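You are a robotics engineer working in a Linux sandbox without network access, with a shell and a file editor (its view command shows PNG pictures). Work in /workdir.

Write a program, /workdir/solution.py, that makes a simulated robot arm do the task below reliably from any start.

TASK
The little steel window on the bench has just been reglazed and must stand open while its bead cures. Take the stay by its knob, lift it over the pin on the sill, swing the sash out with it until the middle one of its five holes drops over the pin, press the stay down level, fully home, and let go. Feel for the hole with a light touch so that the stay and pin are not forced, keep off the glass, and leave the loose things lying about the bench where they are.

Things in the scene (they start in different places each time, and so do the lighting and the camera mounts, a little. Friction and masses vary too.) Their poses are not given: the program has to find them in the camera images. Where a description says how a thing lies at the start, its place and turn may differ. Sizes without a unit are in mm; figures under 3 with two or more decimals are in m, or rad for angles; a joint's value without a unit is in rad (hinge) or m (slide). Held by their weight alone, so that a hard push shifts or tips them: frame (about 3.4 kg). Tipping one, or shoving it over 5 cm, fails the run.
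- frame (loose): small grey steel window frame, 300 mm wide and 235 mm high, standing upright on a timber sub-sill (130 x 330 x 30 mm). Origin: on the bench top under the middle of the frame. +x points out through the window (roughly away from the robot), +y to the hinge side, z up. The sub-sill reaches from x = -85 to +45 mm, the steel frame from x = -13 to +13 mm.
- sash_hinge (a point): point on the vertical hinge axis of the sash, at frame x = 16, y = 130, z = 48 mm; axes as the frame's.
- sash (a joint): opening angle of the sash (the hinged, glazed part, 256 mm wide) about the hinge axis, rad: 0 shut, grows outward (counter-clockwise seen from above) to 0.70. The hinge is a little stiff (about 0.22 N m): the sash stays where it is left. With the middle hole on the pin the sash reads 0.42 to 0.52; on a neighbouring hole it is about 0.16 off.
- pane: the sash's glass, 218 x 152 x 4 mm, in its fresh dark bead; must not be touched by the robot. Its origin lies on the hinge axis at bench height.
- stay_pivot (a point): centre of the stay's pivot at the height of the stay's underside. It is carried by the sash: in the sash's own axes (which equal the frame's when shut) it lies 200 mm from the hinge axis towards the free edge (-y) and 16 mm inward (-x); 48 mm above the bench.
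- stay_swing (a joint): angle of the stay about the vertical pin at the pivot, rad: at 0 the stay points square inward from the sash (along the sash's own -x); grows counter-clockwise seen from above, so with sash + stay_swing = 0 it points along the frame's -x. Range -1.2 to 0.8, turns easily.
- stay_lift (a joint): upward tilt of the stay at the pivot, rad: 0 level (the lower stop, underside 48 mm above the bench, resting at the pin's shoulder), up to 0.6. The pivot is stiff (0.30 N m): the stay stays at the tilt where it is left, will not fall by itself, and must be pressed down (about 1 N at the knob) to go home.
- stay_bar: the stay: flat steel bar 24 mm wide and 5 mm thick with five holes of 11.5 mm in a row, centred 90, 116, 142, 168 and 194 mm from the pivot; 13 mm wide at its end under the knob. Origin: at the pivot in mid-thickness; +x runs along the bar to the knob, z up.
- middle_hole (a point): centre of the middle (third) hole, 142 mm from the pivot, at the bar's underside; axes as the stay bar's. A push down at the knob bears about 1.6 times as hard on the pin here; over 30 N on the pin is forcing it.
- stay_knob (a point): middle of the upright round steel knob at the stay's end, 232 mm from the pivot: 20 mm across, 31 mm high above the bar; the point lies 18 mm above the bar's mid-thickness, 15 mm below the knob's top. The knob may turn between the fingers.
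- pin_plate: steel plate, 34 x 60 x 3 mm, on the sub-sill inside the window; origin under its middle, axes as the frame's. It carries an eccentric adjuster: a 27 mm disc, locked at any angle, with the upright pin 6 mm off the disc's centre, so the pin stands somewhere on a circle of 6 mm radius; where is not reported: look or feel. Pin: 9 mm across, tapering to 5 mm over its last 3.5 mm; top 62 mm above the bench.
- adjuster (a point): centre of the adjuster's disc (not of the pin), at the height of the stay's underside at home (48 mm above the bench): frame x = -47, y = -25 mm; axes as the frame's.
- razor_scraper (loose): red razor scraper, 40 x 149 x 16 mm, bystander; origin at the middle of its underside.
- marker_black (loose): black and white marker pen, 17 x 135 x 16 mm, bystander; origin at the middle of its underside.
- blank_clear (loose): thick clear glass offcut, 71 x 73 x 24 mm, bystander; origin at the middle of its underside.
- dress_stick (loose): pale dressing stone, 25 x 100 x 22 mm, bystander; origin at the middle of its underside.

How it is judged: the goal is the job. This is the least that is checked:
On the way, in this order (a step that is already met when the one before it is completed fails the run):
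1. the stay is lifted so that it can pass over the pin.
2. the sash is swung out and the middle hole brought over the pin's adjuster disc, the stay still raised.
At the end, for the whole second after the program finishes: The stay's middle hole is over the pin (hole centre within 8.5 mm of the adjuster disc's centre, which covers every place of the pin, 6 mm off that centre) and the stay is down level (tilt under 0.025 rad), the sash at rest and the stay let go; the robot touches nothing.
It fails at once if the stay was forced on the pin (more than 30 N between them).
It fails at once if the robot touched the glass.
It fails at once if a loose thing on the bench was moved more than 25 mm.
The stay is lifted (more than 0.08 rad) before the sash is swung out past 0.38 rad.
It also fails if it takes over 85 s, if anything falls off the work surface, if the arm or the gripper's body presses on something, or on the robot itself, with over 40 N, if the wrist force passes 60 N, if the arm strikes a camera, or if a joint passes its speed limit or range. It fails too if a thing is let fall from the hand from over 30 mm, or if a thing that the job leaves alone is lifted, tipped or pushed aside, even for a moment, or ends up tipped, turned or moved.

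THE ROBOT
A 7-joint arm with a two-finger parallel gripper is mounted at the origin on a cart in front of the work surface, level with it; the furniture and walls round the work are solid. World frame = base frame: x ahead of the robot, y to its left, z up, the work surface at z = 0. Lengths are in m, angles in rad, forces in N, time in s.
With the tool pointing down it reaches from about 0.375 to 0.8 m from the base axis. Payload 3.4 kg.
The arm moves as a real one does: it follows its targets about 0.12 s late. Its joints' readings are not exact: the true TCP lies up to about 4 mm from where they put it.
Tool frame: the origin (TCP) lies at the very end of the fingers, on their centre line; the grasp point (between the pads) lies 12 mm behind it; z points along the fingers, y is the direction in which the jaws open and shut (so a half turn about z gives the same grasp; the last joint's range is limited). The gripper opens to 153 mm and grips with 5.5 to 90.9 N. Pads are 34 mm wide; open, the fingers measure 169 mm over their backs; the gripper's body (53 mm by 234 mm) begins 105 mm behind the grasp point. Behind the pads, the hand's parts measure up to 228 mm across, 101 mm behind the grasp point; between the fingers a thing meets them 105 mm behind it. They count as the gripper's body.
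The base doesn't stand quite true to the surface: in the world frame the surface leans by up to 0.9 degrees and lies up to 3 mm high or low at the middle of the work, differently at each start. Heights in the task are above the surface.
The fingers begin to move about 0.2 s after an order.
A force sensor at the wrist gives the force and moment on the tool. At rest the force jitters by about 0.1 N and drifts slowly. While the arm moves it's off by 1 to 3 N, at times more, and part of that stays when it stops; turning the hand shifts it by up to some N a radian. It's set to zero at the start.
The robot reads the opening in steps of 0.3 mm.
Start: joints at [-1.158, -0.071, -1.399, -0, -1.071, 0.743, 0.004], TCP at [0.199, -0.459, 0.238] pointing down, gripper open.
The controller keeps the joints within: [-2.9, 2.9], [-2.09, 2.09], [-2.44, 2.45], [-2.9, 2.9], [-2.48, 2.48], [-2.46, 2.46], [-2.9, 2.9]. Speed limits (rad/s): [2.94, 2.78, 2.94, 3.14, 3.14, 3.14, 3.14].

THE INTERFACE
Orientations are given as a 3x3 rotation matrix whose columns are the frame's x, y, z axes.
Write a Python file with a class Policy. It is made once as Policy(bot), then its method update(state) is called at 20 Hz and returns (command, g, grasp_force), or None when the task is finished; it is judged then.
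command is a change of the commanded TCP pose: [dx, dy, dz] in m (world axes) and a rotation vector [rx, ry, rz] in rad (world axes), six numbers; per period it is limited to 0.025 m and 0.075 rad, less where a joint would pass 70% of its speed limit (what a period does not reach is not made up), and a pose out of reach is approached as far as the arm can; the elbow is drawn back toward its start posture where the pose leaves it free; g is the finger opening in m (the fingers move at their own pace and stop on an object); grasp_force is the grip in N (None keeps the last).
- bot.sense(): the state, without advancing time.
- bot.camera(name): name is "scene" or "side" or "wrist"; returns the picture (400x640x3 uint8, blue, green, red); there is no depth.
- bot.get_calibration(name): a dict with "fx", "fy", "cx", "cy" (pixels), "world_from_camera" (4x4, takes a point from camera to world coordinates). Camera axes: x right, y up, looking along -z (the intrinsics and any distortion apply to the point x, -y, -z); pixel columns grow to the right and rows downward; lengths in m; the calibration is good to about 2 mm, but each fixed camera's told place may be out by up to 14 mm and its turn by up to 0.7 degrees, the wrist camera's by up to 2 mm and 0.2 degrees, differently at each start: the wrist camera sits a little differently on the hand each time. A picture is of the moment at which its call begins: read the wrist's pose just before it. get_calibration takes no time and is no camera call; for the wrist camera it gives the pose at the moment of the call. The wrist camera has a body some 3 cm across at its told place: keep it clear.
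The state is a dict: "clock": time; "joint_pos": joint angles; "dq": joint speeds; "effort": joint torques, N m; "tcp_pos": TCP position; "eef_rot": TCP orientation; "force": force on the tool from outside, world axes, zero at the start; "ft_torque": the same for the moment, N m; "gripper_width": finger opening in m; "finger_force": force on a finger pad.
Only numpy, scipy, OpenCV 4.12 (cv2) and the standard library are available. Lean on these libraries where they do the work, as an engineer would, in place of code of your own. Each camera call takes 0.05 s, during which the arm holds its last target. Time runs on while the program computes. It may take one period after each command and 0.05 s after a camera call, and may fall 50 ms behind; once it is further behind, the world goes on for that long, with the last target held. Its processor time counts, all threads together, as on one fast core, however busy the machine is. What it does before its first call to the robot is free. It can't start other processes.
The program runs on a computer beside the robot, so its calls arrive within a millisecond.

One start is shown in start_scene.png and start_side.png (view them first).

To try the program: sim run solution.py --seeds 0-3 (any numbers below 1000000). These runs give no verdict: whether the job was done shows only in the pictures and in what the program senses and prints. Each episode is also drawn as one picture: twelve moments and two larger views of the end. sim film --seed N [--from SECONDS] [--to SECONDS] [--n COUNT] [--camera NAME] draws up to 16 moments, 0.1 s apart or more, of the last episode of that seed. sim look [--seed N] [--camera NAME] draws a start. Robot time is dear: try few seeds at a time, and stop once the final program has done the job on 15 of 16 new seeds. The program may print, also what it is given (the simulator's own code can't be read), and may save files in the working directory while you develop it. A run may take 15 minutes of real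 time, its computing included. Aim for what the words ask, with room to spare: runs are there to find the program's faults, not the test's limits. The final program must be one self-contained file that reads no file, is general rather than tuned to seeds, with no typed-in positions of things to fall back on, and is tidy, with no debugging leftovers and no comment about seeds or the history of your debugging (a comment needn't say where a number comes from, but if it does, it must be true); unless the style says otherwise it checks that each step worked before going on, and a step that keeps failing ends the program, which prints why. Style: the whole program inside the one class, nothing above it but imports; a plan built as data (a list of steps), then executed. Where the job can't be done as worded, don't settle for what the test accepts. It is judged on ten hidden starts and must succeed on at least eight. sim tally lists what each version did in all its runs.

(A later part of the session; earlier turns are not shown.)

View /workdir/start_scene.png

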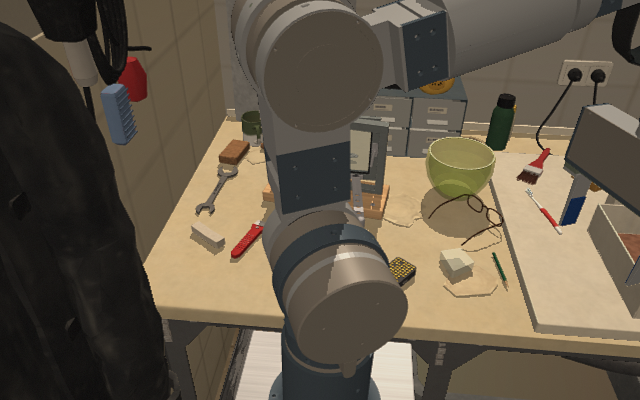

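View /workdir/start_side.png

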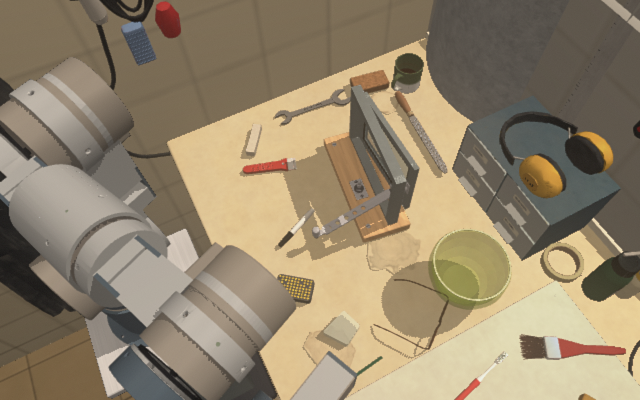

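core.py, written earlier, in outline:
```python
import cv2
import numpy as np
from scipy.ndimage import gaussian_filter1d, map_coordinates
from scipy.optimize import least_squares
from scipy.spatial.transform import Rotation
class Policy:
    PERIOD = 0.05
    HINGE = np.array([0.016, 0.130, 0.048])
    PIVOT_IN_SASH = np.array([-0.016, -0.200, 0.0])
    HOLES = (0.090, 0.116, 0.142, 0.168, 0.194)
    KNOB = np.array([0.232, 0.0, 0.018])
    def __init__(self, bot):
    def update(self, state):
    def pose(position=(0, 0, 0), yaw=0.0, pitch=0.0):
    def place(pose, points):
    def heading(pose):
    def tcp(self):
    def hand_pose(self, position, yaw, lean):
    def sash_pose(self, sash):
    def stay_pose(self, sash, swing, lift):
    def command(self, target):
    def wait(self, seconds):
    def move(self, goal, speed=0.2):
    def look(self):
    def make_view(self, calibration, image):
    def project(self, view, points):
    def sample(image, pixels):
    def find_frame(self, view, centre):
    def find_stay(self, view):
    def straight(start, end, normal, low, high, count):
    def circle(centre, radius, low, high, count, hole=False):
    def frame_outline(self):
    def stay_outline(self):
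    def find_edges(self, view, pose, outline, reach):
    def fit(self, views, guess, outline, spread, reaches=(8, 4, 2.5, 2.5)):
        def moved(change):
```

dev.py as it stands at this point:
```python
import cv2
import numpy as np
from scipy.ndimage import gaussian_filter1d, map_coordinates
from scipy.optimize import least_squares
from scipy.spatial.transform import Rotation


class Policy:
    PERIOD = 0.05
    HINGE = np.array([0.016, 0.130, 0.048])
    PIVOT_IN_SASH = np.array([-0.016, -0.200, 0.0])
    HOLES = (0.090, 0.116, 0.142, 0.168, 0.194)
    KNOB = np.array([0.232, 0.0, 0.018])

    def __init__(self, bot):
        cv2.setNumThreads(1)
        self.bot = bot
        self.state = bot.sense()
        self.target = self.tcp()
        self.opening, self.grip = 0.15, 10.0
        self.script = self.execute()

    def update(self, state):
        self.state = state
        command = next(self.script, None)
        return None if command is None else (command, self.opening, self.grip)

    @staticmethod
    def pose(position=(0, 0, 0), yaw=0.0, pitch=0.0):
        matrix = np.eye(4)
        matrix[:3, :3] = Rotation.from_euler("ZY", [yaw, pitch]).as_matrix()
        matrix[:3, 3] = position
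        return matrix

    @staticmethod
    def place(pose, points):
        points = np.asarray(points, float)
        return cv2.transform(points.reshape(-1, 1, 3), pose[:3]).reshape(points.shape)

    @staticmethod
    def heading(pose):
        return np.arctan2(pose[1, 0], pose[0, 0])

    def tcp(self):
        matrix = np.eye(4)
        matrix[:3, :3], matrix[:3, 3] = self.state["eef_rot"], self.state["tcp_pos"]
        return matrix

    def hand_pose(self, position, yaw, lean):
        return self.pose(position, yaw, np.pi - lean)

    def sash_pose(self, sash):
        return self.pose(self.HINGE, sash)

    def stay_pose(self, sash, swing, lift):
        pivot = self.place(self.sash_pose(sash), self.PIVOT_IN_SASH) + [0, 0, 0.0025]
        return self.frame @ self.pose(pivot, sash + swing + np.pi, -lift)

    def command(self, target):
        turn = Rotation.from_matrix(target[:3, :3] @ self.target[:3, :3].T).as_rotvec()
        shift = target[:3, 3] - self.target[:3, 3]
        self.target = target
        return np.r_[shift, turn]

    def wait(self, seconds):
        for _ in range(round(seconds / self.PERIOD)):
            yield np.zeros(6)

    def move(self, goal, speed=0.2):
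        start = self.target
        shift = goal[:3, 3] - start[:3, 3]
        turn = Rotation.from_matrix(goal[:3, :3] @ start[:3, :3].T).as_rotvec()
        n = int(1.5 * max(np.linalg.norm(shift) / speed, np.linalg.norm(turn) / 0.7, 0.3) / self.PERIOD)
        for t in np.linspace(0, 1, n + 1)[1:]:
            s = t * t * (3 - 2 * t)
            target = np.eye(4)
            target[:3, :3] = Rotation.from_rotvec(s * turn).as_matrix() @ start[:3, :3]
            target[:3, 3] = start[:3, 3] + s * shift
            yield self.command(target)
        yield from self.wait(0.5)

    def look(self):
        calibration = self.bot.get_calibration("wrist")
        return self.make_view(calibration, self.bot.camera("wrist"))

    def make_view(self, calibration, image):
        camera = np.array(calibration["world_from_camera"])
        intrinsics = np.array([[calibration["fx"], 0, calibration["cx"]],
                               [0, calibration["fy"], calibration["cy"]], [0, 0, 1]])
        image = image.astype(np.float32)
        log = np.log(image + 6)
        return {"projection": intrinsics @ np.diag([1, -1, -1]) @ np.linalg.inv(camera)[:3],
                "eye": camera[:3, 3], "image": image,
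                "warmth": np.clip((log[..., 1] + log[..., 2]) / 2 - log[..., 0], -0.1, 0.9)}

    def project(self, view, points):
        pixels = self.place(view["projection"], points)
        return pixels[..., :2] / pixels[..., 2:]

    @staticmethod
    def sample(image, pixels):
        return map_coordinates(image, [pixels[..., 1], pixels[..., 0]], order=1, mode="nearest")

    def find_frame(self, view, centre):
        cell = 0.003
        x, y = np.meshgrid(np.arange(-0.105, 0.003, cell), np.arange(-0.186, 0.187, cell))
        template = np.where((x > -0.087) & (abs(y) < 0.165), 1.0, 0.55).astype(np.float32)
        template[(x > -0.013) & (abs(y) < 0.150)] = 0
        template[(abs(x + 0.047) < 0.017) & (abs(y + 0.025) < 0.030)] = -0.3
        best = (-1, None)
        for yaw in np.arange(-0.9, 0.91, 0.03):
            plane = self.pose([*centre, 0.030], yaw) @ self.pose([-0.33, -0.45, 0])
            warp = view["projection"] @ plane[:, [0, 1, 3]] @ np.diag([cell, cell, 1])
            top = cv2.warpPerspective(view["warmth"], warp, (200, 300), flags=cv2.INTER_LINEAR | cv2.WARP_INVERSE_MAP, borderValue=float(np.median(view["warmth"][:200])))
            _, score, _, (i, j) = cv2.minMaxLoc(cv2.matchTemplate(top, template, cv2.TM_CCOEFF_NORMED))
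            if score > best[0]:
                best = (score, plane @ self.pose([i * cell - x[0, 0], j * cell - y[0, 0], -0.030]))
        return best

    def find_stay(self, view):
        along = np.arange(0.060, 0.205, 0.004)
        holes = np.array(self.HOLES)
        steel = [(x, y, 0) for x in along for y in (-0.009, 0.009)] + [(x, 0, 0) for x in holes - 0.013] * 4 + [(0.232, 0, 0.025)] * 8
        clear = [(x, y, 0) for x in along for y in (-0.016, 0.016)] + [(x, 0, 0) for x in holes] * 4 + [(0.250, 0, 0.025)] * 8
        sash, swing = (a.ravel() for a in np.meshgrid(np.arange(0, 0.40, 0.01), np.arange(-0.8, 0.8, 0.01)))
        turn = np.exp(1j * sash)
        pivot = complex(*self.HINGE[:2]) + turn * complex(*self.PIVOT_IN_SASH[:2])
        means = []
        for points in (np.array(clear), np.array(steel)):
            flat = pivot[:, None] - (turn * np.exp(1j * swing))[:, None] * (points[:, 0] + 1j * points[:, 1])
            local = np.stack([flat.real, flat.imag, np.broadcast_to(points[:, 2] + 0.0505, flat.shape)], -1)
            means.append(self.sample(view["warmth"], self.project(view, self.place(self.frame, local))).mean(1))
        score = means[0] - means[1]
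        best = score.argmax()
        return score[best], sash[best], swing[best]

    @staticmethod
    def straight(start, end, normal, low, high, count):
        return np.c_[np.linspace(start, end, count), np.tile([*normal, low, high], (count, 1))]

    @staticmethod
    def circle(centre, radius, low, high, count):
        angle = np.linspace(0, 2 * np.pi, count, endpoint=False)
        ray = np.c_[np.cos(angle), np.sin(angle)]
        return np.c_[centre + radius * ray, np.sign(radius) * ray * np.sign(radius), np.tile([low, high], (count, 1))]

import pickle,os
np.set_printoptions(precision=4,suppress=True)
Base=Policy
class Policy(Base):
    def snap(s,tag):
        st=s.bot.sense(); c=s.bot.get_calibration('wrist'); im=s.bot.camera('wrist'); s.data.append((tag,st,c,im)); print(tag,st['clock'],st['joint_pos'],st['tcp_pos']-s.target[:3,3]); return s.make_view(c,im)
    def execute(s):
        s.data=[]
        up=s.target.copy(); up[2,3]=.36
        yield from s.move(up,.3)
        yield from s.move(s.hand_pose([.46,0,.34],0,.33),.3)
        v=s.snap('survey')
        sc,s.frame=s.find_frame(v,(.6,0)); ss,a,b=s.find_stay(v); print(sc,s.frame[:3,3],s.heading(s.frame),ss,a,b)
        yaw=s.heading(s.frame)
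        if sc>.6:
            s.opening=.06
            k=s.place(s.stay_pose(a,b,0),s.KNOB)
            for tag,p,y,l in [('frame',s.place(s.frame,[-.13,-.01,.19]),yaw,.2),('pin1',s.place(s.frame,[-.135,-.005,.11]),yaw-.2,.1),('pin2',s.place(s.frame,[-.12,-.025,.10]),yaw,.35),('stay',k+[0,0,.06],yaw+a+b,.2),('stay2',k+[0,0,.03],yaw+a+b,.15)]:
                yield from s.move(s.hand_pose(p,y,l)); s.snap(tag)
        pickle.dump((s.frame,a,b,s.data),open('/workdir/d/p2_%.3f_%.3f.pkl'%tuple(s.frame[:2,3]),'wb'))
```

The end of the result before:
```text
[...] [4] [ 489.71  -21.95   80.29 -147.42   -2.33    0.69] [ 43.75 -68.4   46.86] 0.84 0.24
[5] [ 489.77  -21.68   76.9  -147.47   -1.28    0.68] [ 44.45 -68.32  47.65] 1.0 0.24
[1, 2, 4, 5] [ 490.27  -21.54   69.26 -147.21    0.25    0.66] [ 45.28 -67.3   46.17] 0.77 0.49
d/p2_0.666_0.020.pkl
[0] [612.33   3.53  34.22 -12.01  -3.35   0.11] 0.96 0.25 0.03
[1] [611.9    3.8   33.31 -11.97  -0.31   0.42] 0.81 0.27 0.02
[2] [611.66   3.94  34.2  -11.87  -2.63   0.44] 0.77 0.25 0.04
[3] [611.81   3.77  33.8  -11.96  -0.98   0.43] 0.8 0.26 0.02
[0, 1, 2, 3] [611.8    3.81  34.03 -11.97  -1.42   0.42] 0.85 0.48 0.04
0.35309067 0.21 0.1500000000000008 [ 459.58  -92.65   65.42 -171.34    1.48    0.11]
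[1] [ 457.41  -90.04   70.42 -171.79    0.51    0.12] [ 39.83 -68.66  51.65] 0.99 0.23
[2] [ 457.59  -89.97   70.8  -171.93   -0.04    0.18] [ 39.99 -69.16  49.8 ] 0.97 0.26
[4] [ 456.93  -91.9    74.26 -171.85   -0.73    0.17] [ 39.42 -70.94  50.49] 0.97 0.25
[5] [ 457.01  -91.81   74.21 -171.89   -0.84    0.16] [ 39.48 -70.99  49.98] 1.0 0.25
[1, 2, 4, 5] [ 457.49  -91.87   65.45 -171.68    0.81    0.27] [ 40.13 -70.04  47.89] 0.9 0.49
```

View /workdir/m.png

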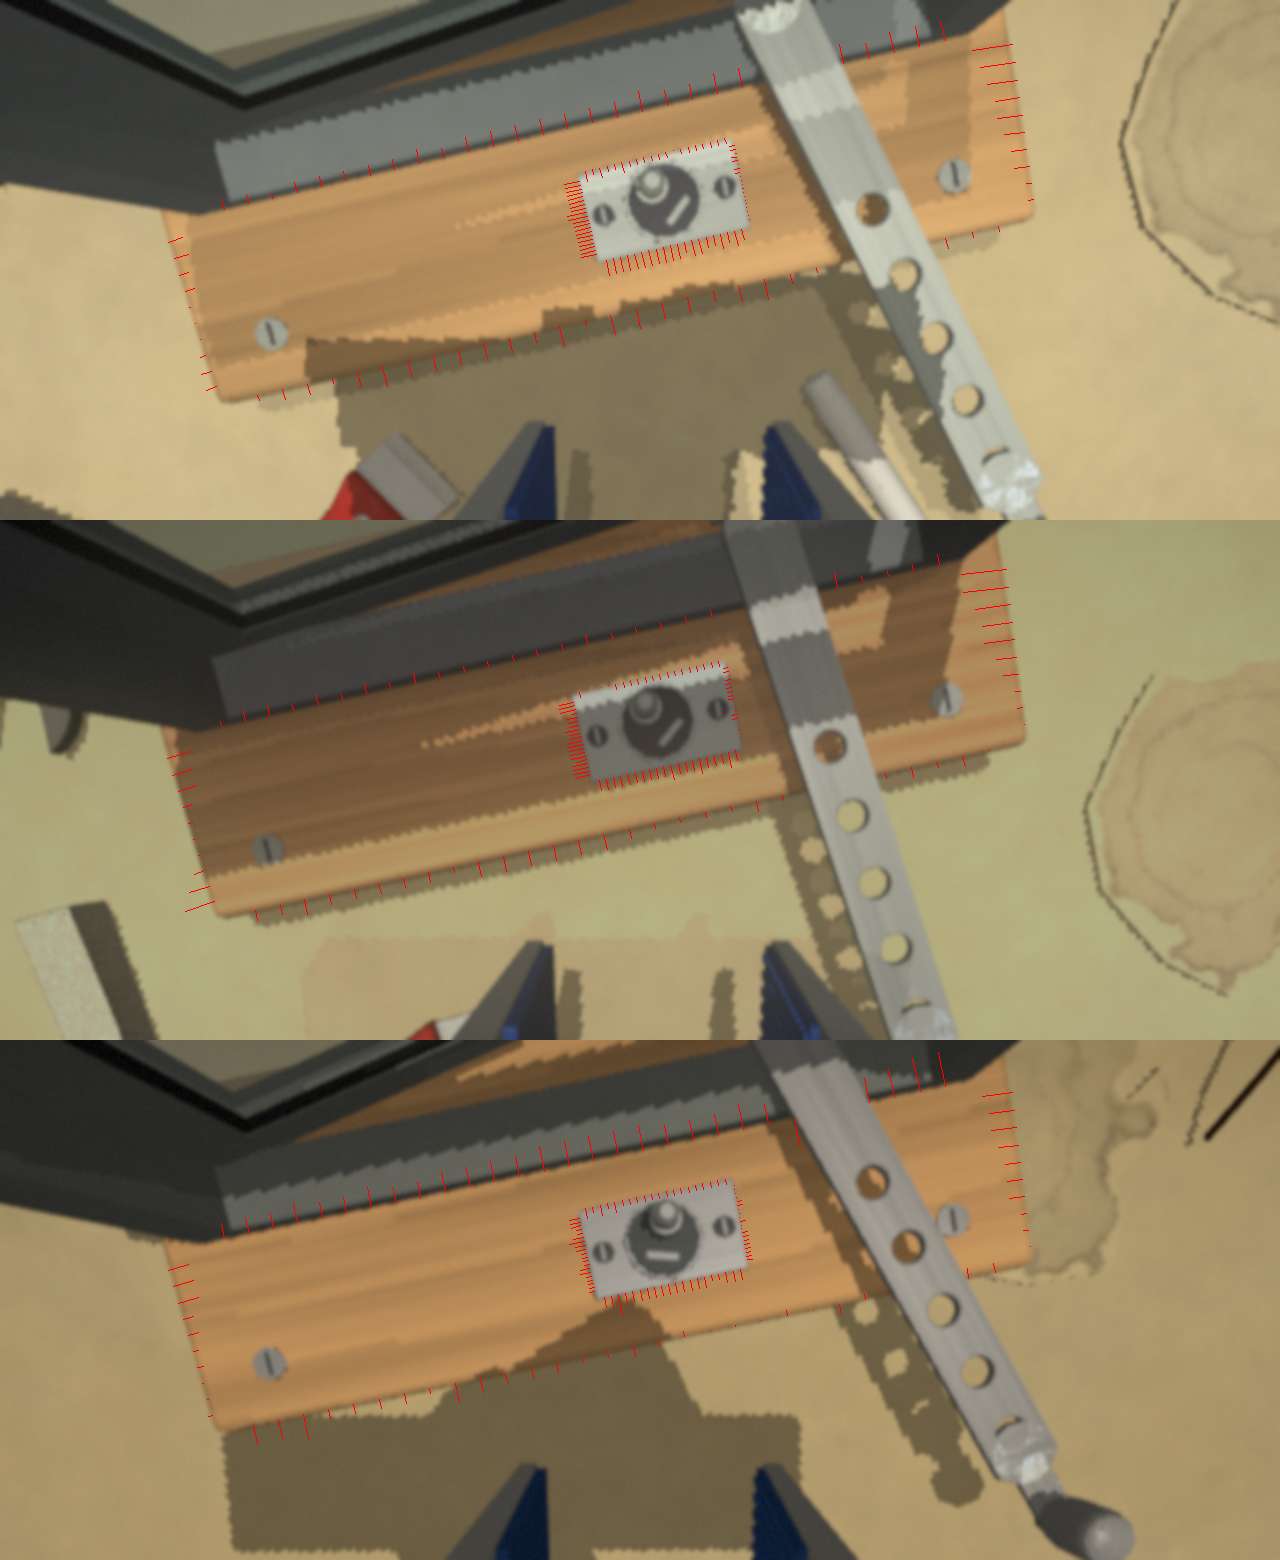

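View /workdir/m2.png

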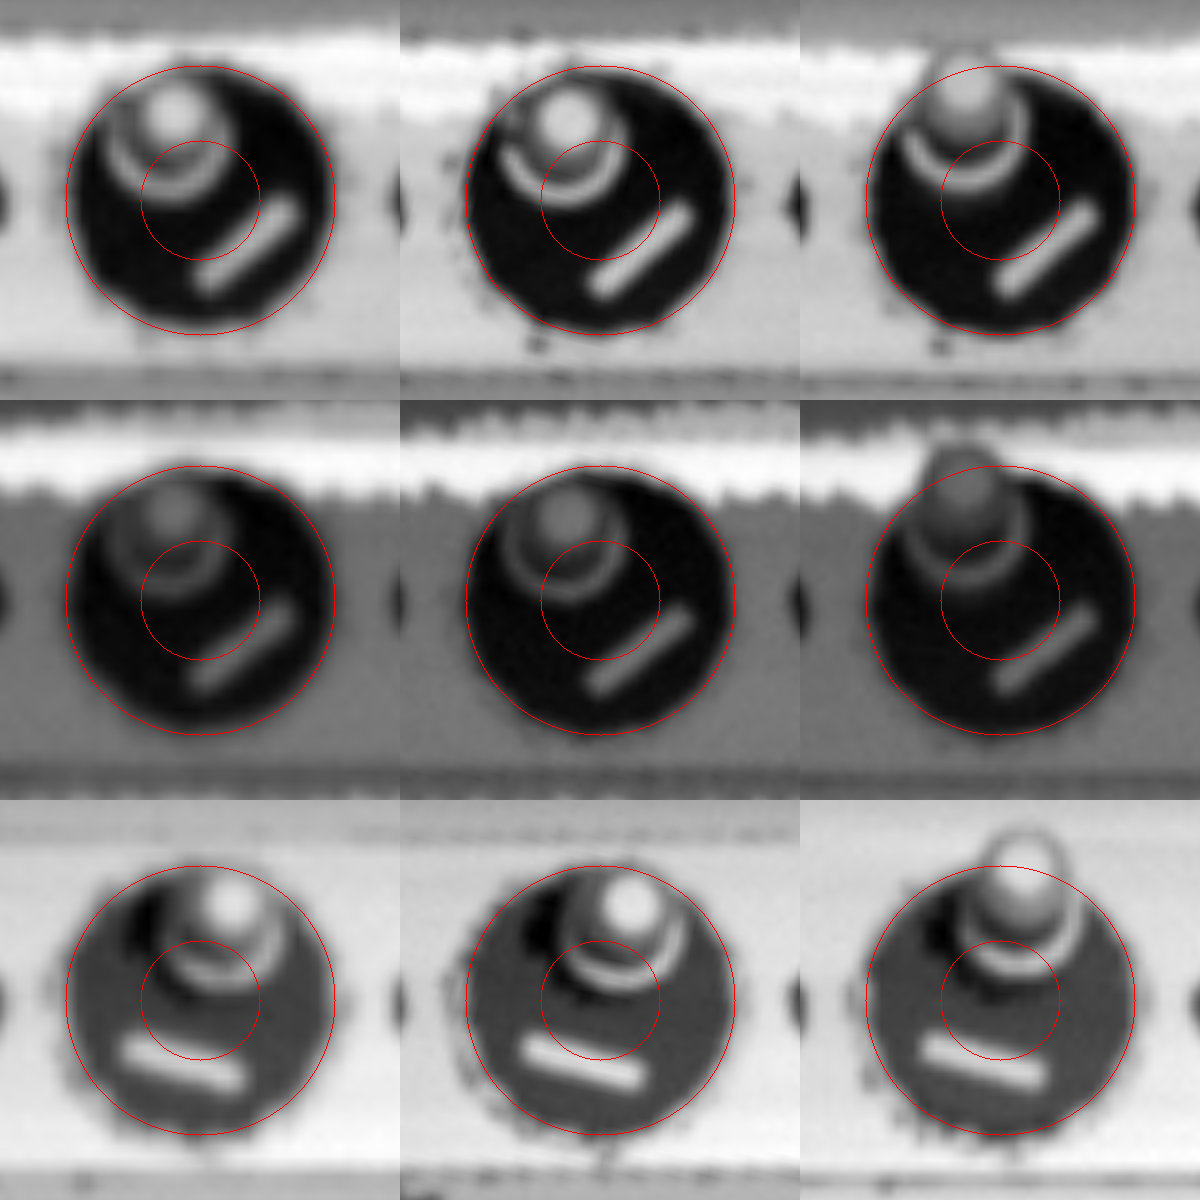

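```bash
cd /workdir; cat > o2.py <<'E'
import pickle,time,numpy as np,glob,cv2
from core import Policy,Rotation,least_squares
np.set_printoptions(precision=3,suppress=True)
s=Policy.__new__(Policy)
for f in sorted(glob.glob('d/p2*')):
    fr,a,b,D=pickle.load(open(f,'rb')); V=[s.make_view(d[2],d[3]) for d in D];print(f,D[0][2]['fx'],D[0][2]['cx'],D[0][2]['cy'])
    sp=np.array([.01,.01,.004,.005,.0005,.05])
    F,q=s.fit(V[:4],fr,s.frame_outline(),sp)
    E=s.dbg[0]
    c=np.array([D[0][2]['cx'],D[0][2]['cy']]);fx=D[0][2]['fx']
    for usek in (0,1):
      def res(x):
        o=[]
        for i,(p,fo,ac,_) in enumerate(E):
            st=np.eye(4);st[:3,:3]=Rotation.from_rotvec(x[3:6]*[1,0,1]).as_matrix();st[:3,3]=x[:3]
            q=(s.project(V[i],s.place(F@st,p))-c)/fx; q=q*(1+usek*x[6]*(q**2).sum(1))[:,None]*fx+c+x[9+2*i:11+2*i]
            plate=(abs(p[:,2]-.0315)<.002)&(p[:,0]<-.02); base=p[:,0]>-.014
            o.append(((q-fo)*ac).sum(1)+x[7]*plate+x[8]*base)
        return np.r_[np.concatenate(o),x[9:]*.5]
      r=least_squares(res,np.zeros(17),loss='soft_l1',f_scale=.3,x_scale='jac');print(usek,r.cost,r.x[:3]*1e3,r.x[3:],F[2,3])
E
python3 o2.py
```

```text
d/p2_0.579_0.145.pkl 372.95571741980586 323.494957678478 194.21192495785013
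0 17.842654220305544 [-0.58  -0.07  -0.603] [ 0.001 22.499  0.002 42.485  0.318 -1.317 -0.081 -0.492 -0.061 -0.581
 -0.608 -0.02  -0.052 -0.453] 0.003537986346028394
1 17.72064381621944 [-0.656 -0.076 -0.238] [ 0.001 16.905  0.002 -0.004  0.3   -1.303 -0.083 -0.51  -0.081 -0.634
 -0.64  -0.116 -0.082 -0.465] 0.003537986346028394
d/p2_0.620_0.147.pkl 372.95571741980586 323.494957678478 194.21192495785013
0 22.706518171603967 [-0.474 -0.051 -0.771] [  0.001 -80.43    0.001 -41.794   0.285  -1.058  -0.296  -0.586  -0.113
  -0.48   -0.538   0.074   0.135  -0.286] 0.0008429871775042856
1 22.5669887536794 [-0.538 -0.061 -0.352] [   0.002 -111.802    0.001   -0.004    0.262   -1.048   -0.302   -0.579
   -0.136   -0.514   -0.567   -0.006    0.104   -0.255] 0.0008429871775042856
d/p2_0.666_0.020.pkl 372.95571741980586 323.494957678478 194.21192495785013
0 21.03837374043919 [-0.79   0.104 -0.667] [   0.001 -154.808    0.003 -165.721    0.208   -1.514    0.262   -0.814
   -0.043   -0.418   -0.233   -0.564   -0.027   -0.827] 0.0011126591605758642
1 20.932575603316373 [-0.72   0.105 -1.046] [   0.001 -146.147    0.003    0.004    0.228   -1.527    0.259   -0.821
   -0.029   -0.377   -0.213   -0.477   -0.005   -0.834] 0.0011126591605758642
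```

```bash
cd /workdir; cat > solution.py <<'E'
import cv2
import numpy as np
from scipy.ndimage import gaussian_filter1d, map_coordinates
from scipy.optimize import least_squares
from scipy.spatial.transform import Rotation


class Policy:
    """Props the window open on the middle hole of its stay.

    The wrist camera fits the known outlines of the sill and the stay. The hand then carries
    the knob along the linkage's own arcs, lines the hole up with the pin by sight and lowers
    it by feel. Poses are 4x4 matrices; the stay's "joints" are (sash, swing, lift).
    """

    PERIOD = 0.05

    # The window, in the frame's axes.
    HINGE = np.array([0.016, 0.130, 0.048])
    ADJUSTER = np.array([-0.047, -0.025, 0.048])
    PIN_OFFSET = 0.006
    PIVOT_IN_SASH = np.array([-0.016, -0.200, 0.0025])

    # The stay, in the bar's axes.
    HOLES = (0.090, 0.116, 0.142, 0.168, 0.194)
    MIDDLE_HOLE = np.array([0.142, 0.0, -0.0025])
    KNOB = np.array([0.232, 0.0, 0.018])

    # Tilts of the stay, rad.
    CARRY_LIFT = 0.22
    HOVER_LIFT = 0.135
    HOME_LIFT = 0.02

    LEAN = 0.2            # rad the hand leans back from the window while the stay is level
    OPEN = 0.055          # m between the fingers round the knob
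    GRIP = 8.0            # N, light enough for the knob to slip rather than be forced
    PRESS = 4.0           # N down on the knob
    BUMP = 12.0           # N of unexpected force that stops a move
    LOWERING_SPEED = 0.005

    # How far a fit may be expected to move its guess: x, y, z (m) and turns about them (rad).
    FRAME_SPREAD = np.array([0.01, 0.01, 0.003, 0.003, 1e-5, 0.05])
    STAY_SPREAD = np.array([0.005, 0.005, 1e-5, 1e-5, 1e-5, 0.05])

    def __init__(self, bot):
        cv2.setNumThreads(1)
        self.bot = bot
        self.state = bot.sense()
        self.target = self.tcp()
        self.opening = 0.15
        self.frame = None         # pose of the window frame
        self.pin = None           # foot of the pin, in the frame's axes
        self.joints = None        # where the stay is, or is being taken
        self.hold = None          # commanded hand pose in the stay's axes
        self.knob_in_hand = None  # set while the knob is held
        self.trim = np.zeros(3)   # correction of the hand's position, found by sight and feel
        plan = [  # (what, how, tries)
            ("find the window", self.find_window, 3),
            ("find the pin", self.find_pin, 3),
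            ("take the knob", self.take_knob, 3),
            ("lift the stay", self.lift_stay, 2),
            ("swing the sash out", self.swing_out, 2),
            ("press the hole home on the pin", self.seat_stay, 5),
            ("let go", self.let_go, 2),
            ("check the result", self.check_result, 2),
        ]
        self.script = self.execute(plan)

    def update(self, state):
        self.state = state
        command = next(self.script, None)
        return None if command is None else (command, self.opening, self.GRIP)

    def execute(self, plan):
        """Runs the steps in order. A step yields commands and raises RuntimeError if it fails."""
        for name, step, tries in plan:
            for attempt in range(tries):
                try:
                    yield from step(attempt)
                    break
                except RuntimeError as fault:
                    print(f"Try {attempt + 1} of {tries} to {name} failed: {fault}.")
            else:
                print(f"Giving up: could not {name}.")
                self.opening = self.OPEN
                yield from self.wait(1.0)
                return
        print("The window stands open on the stay's middle hole.")

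    @staticmethod
    def require(condition, fault):
        if not condition:
            raise RuntimeError(fault)

    # ---------------------------------------------------------------- steps

    def find_window(self, attempt):
        """Looks over the bench from above the window's height: ahead, then left, then right."""
        if attempt == 0:
            yield from self.move(self.pose([0, 0, 0.36 - self.target[2, 3]]) @ self.target, 0.3)
        bearing = self.pose(yaw=(0.0, 0.35, -0.35)[attempt])
        yield from self.move(bearing @ self.hand_pose([0.44, 0, 0.35], 0, 0.27), 0.3)
        view = self.look()
        self.frame = self.search_frame(view)
        self.measure_frame(view)
        above_sill = self.frame @ self.hand_pose([-0.160, -0.050, 0.200], 0, self.LEAN)
        yield from self.move(self.pose([0, 0, 0.1]) @ above_sill)
        yield from self.move(above_sill)
        view = self.look()
        self.measure_frame(view)
        stay = self.measure_stay(view, self.search_stay(view))
        self.joints = self.joints_for(self.KNOB, self.place(stay, self.KNOB)) * [1, 1, 0]

    def find_pin(self, attempt):
        """Looks from where the hand will later hold the stay, so that the arm's errors cancel."""
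        self.opening = self.OPEN
        self.hold = self.hand_pose(self.KNOB - [0, 0, 0.009], np.pi, self.LEAN)
        joints = self.joints_on(self.ADJUSTER, self.CARRY_LIFT)
        yield from self.move(self.pose([0, 0, 0.01 + 0.02 * attempt]) @ self.hand_for(joints))
        view = self.look()
        self.measure_frame(view)
        self.pin = self.search_pin(view)

    def take_knob(self, attempt):
        self.opening, self.knob_in_hand = self.OPEN, None
        if attempt:
            yield from self.wait(0.8)
        above = self.pose([0, 0, 0.05])
        yield from self.move(above @ self.hand_for(self.joints))
        view = self.look()
        stay = self.measure_stay(view, self.search_stay(view) if attempt else self.joints)
        self.joints = self.joints_for(self.KNOB, self.place(stay, self.KNOB)) * [1, 1, 0]
        yield from self.move(self.hand_for(self.joints), 0.06)
        self.opening = 0.0
        yield from self.wait(1.2)
        self.check_grip()
        knob = self.place(self.measure_stay(self.look(), self.joints), self.KNOB)
        knob_in_hand = self.place(np.linalg.inv(self.tcp()), knob)
        self.require(abs(knob_in_hand[0]) < 0.008, "the knob is off the middle of the pads")
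        self.knob_in_hand = knob_in_hand
        self.joints = self.joints_for(self.KNOB, knob) * [1, 1, 0]
        self.hold = np.linalg.inv(self.stay_pose(self.joints)) @ self.target

    def lift_stay(self, attempt):
        yield from self.carry([*self.joints[:2], self.CARRY_LIFT], 1.5)
        self.see_held_stay()
        self.require(self.held_joints()[2] > self.CARRY_LIFT - 0.04, "the stay did not rise")

    def swing_out(self, attempt):
        yield from self.carry(self.joints_on(self.pin, self.CARRY_LIFT), 3.5)
        miss = np.linalg.norm(self.hole_error(self.see_held_stay()))
        self.require(miss < 0.008, f"the middle hole is {miss * 1000:.0f} mm from the pin")

    def seat_stay(self, attempt):
        """Aims by sight and lowers by feel; after a miss, feels round the place that was seen."""
        yield from self.carry(self.joints_on(self.pin, self.HOVER_LIFT), 1.2)
        for _ in range(4):
            error = self.hole_error(self.see_held_stay())
            if np.linalg.norm(error) < 0.0004:
                break
            yield from self.nudge_hole(error)
        if attempt:
            angle = attempt * np.pi / 2
            yield from self.nudge_hole(0.003 * np.array([np.cos(angle), np.sin(angle), 0]))
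        yield from self.lower_by_feel()
        self.check_grip()
        lift = self.held_joints()[2]
        self.require(lift < self.HOME_LIFT, f"the stay stopped at a tilt of {lift:.3f} rad")

    def let_go(self, attempt):
        self.opening, self.knob_in_hand = self.OPEN, None
        yield from self.wait(1.0)
        self.require(self.state["gripper_width"] > self.OPEN - 0.01, "the fingers did not open")
        yield from self.move(self.pose([0, 0, 0.05]) @ self.target, 0.08)

    def check_result(self, attempt):
        yield from self.wait(0.2)
        view = self.look()
        self.measure_frame(view)
        miss = np.linalg.norm(self.hole_error(self.measure_stay(view, self.joints_on(self.pin, 0))))
        self.require(miss < 0.003, f"the middle hole is {miss * 1000:.1f} mm from the pin")

    # ---------------------------------------------------------------- handling the stay

    def check_grip(self):
        width = self.state["gripper_width"]
        self.require(0.016 < width < 0.024, f"the fingers are {width * 1000:.0f} mm apart, not on the knob")

    def held_joints(self):
        return self.joints_for(self.KNOB, self.place(self.tcp(), self.knob_in_hand))

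    def see_held_stay(self):
        """Pose of the stay, measured in the same picture as the frame."""
        self.check_grip()
        view = self.look()
        self.measure_frame(view)
        return self.measure_stay(view, self.held_joints())

    def hole_error(self, stay):
        """Horizontal way from the middle hole, as it will lie when level, to the pin."""
        hole = stay[:3, 3] + self.MIDDLE_HOLE[0] * self.along(stay)
        return (self.place(self.frame, self.pin) - hole) * [1, 1, 0]

    def nudge_hole(self, shift):
        """Sideways the stay is a lever, so the knob has to go further than the hole."""
        along = self.along(self.stay_pose(self.joints))
        lengthwise = along * (shift @ along)
        self.trim += lengthwise + (shift - lengthwise) * self.KNOB[0] / self.MIDDLE_HOLE[0]
        yield from self.move(self.hand_for(self.joints), 0.02)

    def lower_by_feel(self):
        """Tilts the stay down, giving way to side forces, until it bears a steady press."""
        rest = self.state["force"].copy()
        pressed = 0.0
        while pressed < 0.5:
            force = self.state["force"] - rest
            self.require(np.linalg.norm(force) < self.BUMP, "the stay binds on the pin")
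            self.require(self.joints[2] > -0.05, "the stay met no stop")
            speed = self.LOWERING_SPEED * np.clip(2 * (1 - force[2] / self.PRESS), -1, 1)
            self.joints[2] -= speed * self.PERIOD / self.KNOB[0]
            sideways = force[:2] - np.clip(force[:2], -1.5, 1.5)
            self.trim[:2] += np.clip(0.001 * sideways, -0.004, 0.004) * self.PERIOD
            pressed = pressed + self.PERIOD if force[2] > 0.8 * self.PRESS else 0.0
            yield self.command(self.hand_for(self.joints))

    def carry(self, goal, seconds):
        start = self.joints

        def path(share):
            self.joints = start + share * (np.array(goal) - start)
            return self.hand_for(self.joints)

        yield from self.glide(path, seconds)

    # ---------------------------------------------------------------- motion

    def command(self, target):
        turn = Rotation.from_matrix(target[:3, :3] @ self.target[:3, :3].T).as_rotvec()
        shift = target[:3, 3] - self.target[:3, 3]
        self.target = target
        return np.r_[shift, turn]

    def wait(self, seconds):
        for _ in range(round(seconds / self.PERIOD)):
            yield np.zeros(6)

    def glide(self, path, seconds):
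        """Follows path(0..1) smoothly and settles; stops at an unexpected force."""
        rest = self.state["force"].copy()
        for t in np.linspace(0, 1, round(seconds / self.PERIOD) + 1)[1:]:
            force = np.linalg.norm(self.state["force"] - rest)
            self.require(force < self.BUMP, f"the hand met {force:.0f} N on its way")
            yield self.command(path(t * t * (3 - 2 * t)))
        yield from self.wait(0.5)
        miss = np.linalg.norm(self.state["tcp_pos"] - self.target[:3, 3])
        if miss > 0.008:
            self.target = self.tcp()
            raise RuntimeError(f"the hand stopped {miss * 1000:.0f} mm short")

    def move(self, goal, speed=0.2):
        start = self.target
        shift = goal[:3, 3] - start[:3, 3]
        turn = Rotation.from_matrix(goal[:3, :3] @ start[:3, :3].T).as_rotvec()

        def path(share):
            pose = self.pose(start[:3, 3] + share * shift)
            pose[:3, :3] = Rotation.from_rotvec(share * turn).as_matrix() @ start[:3, :3]
            return pose

        yield from self.glide(path, 1.5 * max(np.linalg.norm(shift) / speed, np.linalg.norm(turn) / 0.7, 0.25))

    # ---------------------------------------------------------------- geometry

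    @staticmethod
    def pose(position=(0, 0, 0), yaw=0.0, pitch=0.0):
        matrix = np.eye(4)
        matrix[:3, :3] = Rotation.from_euler("ZY", [yaw, pitch]).as_matrix()
        matrix[:3, 3] = position
        return matrix

    @staticmethod
    def place(pose, points):
        points = np.asarray(points, float)
        return cv2.transform(points.reshape(-1, 1, 3), pose[:3]).reshape(points.shape)

    @staticmethod
    def along(pose):
        """Horizontal direction of a pose's x axis."""
        flat = pose[:3, 0] * [1, 1, 0]
        return flat / np.linalg.norm(flat)

    def tcp(self):
        matrix = self.pose(self.state["tcp_pos"])
        matrix[:3, :3] = self.state["eef_rot"]
        return matrix

    def hand_pose(self, position, yaw, lean):
        """Fingers down, the camera on the side that yaw points to, the wrist leaning away from it."""
        return self.pose(position, yaw, np.pi - lean)

    def stay_pose(self, joints):
        sash, swing, lift = joints
        return self.frame @ self.pose(self.HINGE, sash) @ self.pose(self.PIVOT_IN_SASH, swing + np.pi, -lift)

    def hand_for(self, joints):
        return self.pose(self.trim) @ self.stay_pose(joints) @ self.hold

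    def joints_for(self, on_stay, in_world):
        """Joints that bring a point of the stay to a point in the world."""
        return least_squares(lambda q: 1000 * (self.place(self.stay_pose(q), on_stay) - in_world), [0.3, -0.3, 0]).x

    def joints_on(self, in_frame, lift):
        """Joints at the given tilt from which the middle hole comes down on a point of the frame."""
        return np.r_[self.joints_for(self.MIDDLE_HOLE, self.place(self.frame, in_frame))[:2], lift]

    # ---------------------------------------------------------------- vision

    def look(self):
        """A wrist picture. Its "warmth" is low on steel, high on timber and ignores shadows."""
        calibration = self.bot.get_calibration("wrist")
        log = np.log(self.bot.camera("wrist").astype(np.float32) + 6)
        camera = np.array(calibration["world_from_camera"])
        intrinsics = np.array([[calibration["fx"], 0, calibration["cx"]],
                               [0, calibration["fy"], calibration["cy"]], [0, 0, 1]])
        return {"camera": camera,
                "projection": intrinsics @ np.diag([1, -1, -1]) @ np.linalg.inv(camera)[:3],
                "brightness": log.mean(2),
                "warmth": np.clip((log[..., 1] + log[..., 2]) / 2 - log[..., 0], -0.1, 0.9)}

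    def project(self, view, pose, points):
        pixels = self.place(view["projection"] @ pose, points)
        return pixels[..., :2] / pixels[..., 2:]

    @staticmethod
    def sample(image, pixels):
        return map_coordinates(image, [pixels[..., 1], pixels[..., 0]], order=1, mode="nearest")

    def mean_over(self, view, channel, origins, angles, points):
        """Mean of a channel over a set of points, for each (origin, angle) of the set in the frame."""
        points = np.array(points)
        flat = origins[:, None] + np.exp(1j * angles)[:, None] * (points[:, 0] + 1j * points[:, 1])
        placed = np.stack([flat.real, flat.imag, np.broadcast_to(points[:, 2], flat.shape)], -1)
        return self.sample(view[channel], self.project(view, self.frame, placed)).mean(1)

    def search_frame(self, view):
        """Rough pose of the frame, by matching the timber sill with its steel plate from above."""
        cell, height = 0.003, 0.030
        x, y = np.meshgrid(np.arange(-0.105, 0.003, cell), np.arange(-0.186, 0.187, cell))
        template = np.where((x > -0.087) & (abs(y) < 0.165), 1.0, 0.55).astype(np.float32)
        template[(x > -0.013) & (abs(y) < 0.150)] = 0
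        template[(abs(x - self.ADJUSTER[0]) < 0.017) & (abs(y - self.ADJUSTER[1]) < 0.030)] = -0.3
        bench = float(np.median(view["warmth"][:200]))
        matches = []
        for yaw in np.arange(-1.0, 1.01, 0.03):
            plane = self.pose([*view["camera"][:2, 3], height], yaw) @ self.pose([-0.25, -0.48, 0])
            warp = view["projection"] @ plane[:, [0, 1, 3]] @ np.diag([cell, cell, 1])
            top = cv2.warpPerspective(view["warmth"], warp, (220, 320), borderValue=bench,
                                      flags=cv2.INTER_LINEAR | cv2.WARP_INVERSE_MAP)
            _, score, _, (i, j) = cv2.minMaxLoc(cv2.matchTemplate(top, template, cv2.TM_CCOEFF_NORMED))
            matches.append((score, plane @ self.pose([i * cell - x[0, 0], j * cell - y[0, 0], -height])))
        score, frame = max(matches, key=lambda match: match[0])
        self.require(score > 0.5, "no sill in view")
        return frame

    def search_stay(self, view):
        """Rough joints of the level stay: steel along the bar, none beside it or in its holes."""
        z, holes, lengths = 0.0505, np.array(self.HOLES[:4]), np.arange(0.065, 0.2, 0.009)
        steel = [(x, y, z) for x in lengths for y in (-0.009, 0.009)] + [(x + 0.013, 0, z) for x in holes] * 3
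        clear = [(x, y, z) for x in lengths for y in (-0.016, 0.016)] + [(x, 0, z) for x in holes] * 3
        steel += [(0.232, 0, z + 0.025)] * 4
        clear += [(0.252, 0, z + 0.025)] * 4
        sash, swing = (a.ravel() for a in np.meshgrid(np.arange(0, 0.4, 0.01), np.arange(-0.8, 0.8, 0.01)))
        pivots = complex(*self.HINGE[:2]) + np.exp(1j * sash) * complex(*self.PIVOT_IN_SASH[:2])
        contrast = (self.mean_over(view, "warmth", pivots, sash + swing + np.pi, clear)
                    - self.mean_over(view, "warmth", pivots, sash + swing + np.pi, steel))
        best = contrast.argmax()
        self.require(contrast[best] > 0.1, "no stay in view")
        return np.array([sash[best], swing[best], 0.0])

    def search_pin(self, view):
        """Foot of the pin, from its bright tip and the bright slot opposite it on the dark disc."""
        ring = [(np.cos(a), np.sin(a)) for a in np.linspace(0, 2 * np.pi, 12, endpoint=False)]
        slot = np.linspace(-0.005, 0.005, 12)
        bright = [(self.PIN_OFFSET + 0.0015 * c, 0.0015 * s, 0.062) for c, s in ring]
        dark = [(self.PIN_OFFSET + 0.004 * c, 0.004 * s, 0.059) for c, s in ring]
        bright += [(-0.0065, y, 0.036) for y in slot] * 2
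        dark += [(-0.0065 + side, y, 0.036) for y in slot for side in (-0.0025, 0.0025)]
        angles = np.radians(np.arange(360))
        centres = np.full(len(angles), complex(*self.ADJUSTER[:2]))
        contrast = (self.mean_over(view, "brightness", centres, angles, bright)
                    - self.mean_over(view, "brightness", centres, angles, dark))
        contrast = gaussian_filter1d(contrast, 3, mode="wrap")
        self.require(contrast.max() > 0.12, "the pin does not show on its disc")
        angle = angles[contrast.argmax()]
        return self.ADJUSTER + self.PIN_OFFSET * np.array([np.cos(angle), np.sin(angle), 0])

    @staticmethod
    def edge(points, normals, bottom, top, warmer_outside=True):
        """Outline rows: x, y, outward normal, the wall's bottom and top, sign of the step in warmth."""
        rest = [bottom, top, 1 if warmer_outside else -1]
        return np.c_[points, np.broadcast_to(normals, points.shape), np.tile(rest, (len(points), 1))]

    def measure_frame(self, view):
        """Refines the frame's pose on the outlines of the sill and the pin's plate."""
        x, y = self.ADJUSTER[:2]
        outline = [self.edge(np.linspace((-0.085, -0.15), (-0.085, 0.15), 30), (-1, 0), 0.001, 0.029, False)]
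        for side in (-1, 1):
            end, long_side, short_side = side * 0.165, x + side * 0.017, y + side * 0.030
            outline += [
                self.edge(np.linspace((-0.078, end), (-0.020, end), 10), (0, side), 0.001, 0.029, False),
                self.edge(np.linspace((long_side, y - 0.027), (long_side, y + 0.027), 20), (side, 0), 0.030, 0.033),
                self.edge(np.linspace((x - 0.014, short_side), (x + 0.014, short_side), 20), (0, side), 0.030, 0.033)]
        self.frame = self.fit(view, self.frame, np.vstack(outline), self.FRAME_SPREAD, "sill")

    def measure_stay(self, view, joints):
        """Pose of the stay, refined on its sides and on the four holes that show clearly."""
        angles = np.linspace(0, 2 * np.pi, 16, endpoint=False)
        rays = np.c_[np.cos(angles), np.sin(angles)]
        outline = [self.edge((x, 0) + 0.00575 * rays, -rays, -0.0025, 0.0025) for x in self.HOLES[:4]]
        outline += [self.edge(np.linspace((0.07, side * 0.012), (0.19, side * 0.012), 25), (0, side), -0.0025, 0.0025)
                    for side in (-1, 1)]
        return self.fit(view, self.stay_pose(joints), np.vstack(outline), self.STAY_SPREAD, "stay")

    def find_edges(self, view, pose, outline, reach):
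        """Seeks the step in warmth within reach pixels of each point of an outline's silhouette."""
        flat, normals, (bottom, top, sign) = outline[:, :2], outline[:, 2:4], outline[:, 4:].T
        eye = self.place(np.linalg.inv(pose), view["camera"][:3, 3])
        wall_shows = ((eye[:2] - flat) * normals).sum(1) > 0
        points = np.c_[flat, np.where(wall_shows, bottom, top)]
        pixels = self.project(view, pose, points)
        tangents = self.project(view, pose, points + 1e-4 * np.c_[-normals[:, 1], normals[:, 0], 0 * top]) - pixels
        across = np.c_[-tangents[:, 1], tangents[:, 0]] / np.linalg.norm(tangents, axis=1)[:, None]
        step, margin = 0.2, 10
        offsets = step * np.arange(-round(reach / step) - margin, round(reach / step) + margin + 1)
        profiles = self.sample(view["warmth"], pixels[:, None] + offsets[:, None] * across[:, None])
        slopes = (gaussian_filter1d(profiles, 4, order=1) * sign[:, None] / step)[:, margin:-margin]
        peaks = slopes.argmax(1)
        found = pixels + offsets[margin + peaks, None] * across
        in_view = ((pixels > 3) & (pixels < (636, 285))).all(1)  # the gripper's body fills the rows below
        good = in_view & (slopes.max(1) > 0.02) & (peaks > 0) & (peaks < slopes.shape[1] - 1)
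        return points[good], found[good], across[good], in_view.sum()

    def fit(self, view, guess, outline, spread, name):
        """Moves a guessed pose until its outline lies on the picture's edges."""
        def moved(change):
            step = self.pose(change[:3] * spread[:3])
            step[:3, :3] = Rotation.from_rotvec(change[3:] * spread[3:]).as_matrix()
            return guess @ step

        def misses(change):
            return ((self.project(view, moved(change), points) - found) * across).sum(1)

        change = np.zeros(6)
        for reach in (7, 4, 2.4, 2.4):
            points, found, across, in_view = self.find_edges(view, moved(change), outline, reach)
            self.require(len(points) > 25, f"the {name} is not where it was expected")
            change = least_squares(lambda c: np.r_[misses(c), 0.5 * c], change,
                                   loss="soft_l1", f_scale=0.5, max_nfev=15).x
        self.require((abs(misses(change)) < 1.2).sum() > 0.45 * in_view, f"the {name}'s outline does not fit")
        return moved(change)
E
cat > tail.py <<'E'


import pickle,os
np.set_printoptions(precision=3,suppress=True,linewidth=160)
Base=Policy
class Spy:
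    def __init__(s,b): s.b=b; s.shots=[]
    def sense(s): return s.b.sense()
    def get_calibration(s,n): s.c=s.b.get_calibration(n); return s.c
    def camera(s,n): im=s.b.camera(n); s.shots.append((s.c,im)); return im
class Policy(Base):
    def __init__(s,bot):
        s.log=[];s.phase='';s.marks=[];s.q=[]; super().__init__(Spy(bot))
    def execute(s,plan):
        def wrap(n,f):
            def g(a):
                s.phase=n; yield from f(a)
                if n.startswith(('take','press')): print(' ',n,'t %.1f'%s.state['clock'],'joints',s.held_joints(),'kih',s.knob_in_hand*1e3,'trim',s.trim*1e3,'w %.4f'%s.state['gripper_width'])
            return g
        yield from super().execute([(n,wrap(n,f),t) for n,f,t in plan])
        s.bot.camera('side')
        if s.pin is not None:
            d=s.pin-s.ADJUSTER; print('  frame',s.frame[:3,3],'yaw %.2f'%np.arctan2(s.frame[1,0],s.frame[0,0]),'pin deg %.0f'%np.degrees(np.arctan2(d[1],d[0])))
        print('  fitq',' '.join(s.q))
        pickle.dump(dict(log=s.log,shots=s.bot.shots,marks=s.marks,pin=s.pin,frame=s.frame),open('/workdir/d/r_%.3f_%.3f.pkl'%tuple(s.frame[:2,3]),'wb'))
    def fit(s,view,guess,outline,spread,name):
        T=super().fit(view,guess,outline,spread,name)
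        p,f,a,n=s.find_edges(view,T,outline,2.4); q=(abs(((s.project(view,T,p)-f)*a).sum(1))<1.2).sum()/n
        s.q.append('%s%.0f'%(name[1],q*100)); s.marks.append((len(s.bot.shots)-1,s.phase,name,T,guess,view['projection'])); return T
    def hole_error(s,stay):
        e=super().hole_error(stay); print('   err',s.phase[:6],e[:2]*1e3); return e
    def update(s,st):
        s.log.append((s.phase,st,s.target.copy(),None if s.joints is None else s.joints.copy(),s.trim.copy())); return super().update(st)
E
cat solution.py tail.py > dev.py; sim run dev.py --seeds 10
```

```text
seed 10: ran (25.52 s, 0.33 s of it while the program computed)
  peaks (forces smoothed over 0.04 s; joint_speed as a share of its limit): {'wrist_N': 3.12, 'joint_speed': 0.34}
  printed:
      take the knob t 13.0 joints [0.198 0.155 0.   ] kih [-1.662  0.733 -8.612] trim [0. 0. 0.] w 0.0197
    Try 1 of 2 to swing the sash out failed: the stay's outline does not fit.
    Try 2 of 2 to swing the sash out failed: the stay's outline does not fit.
    Giving up: could not swing the sash out.
      frame [0.663 0.019 0.   ] yaw -0.21 pin deg -16
      fitq i95 i95 t100 i98 t99 t99 i93 t100 i85 i85
seed 10 drawn, picture: /workdir/pics/film_6_10.png
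1 run
```

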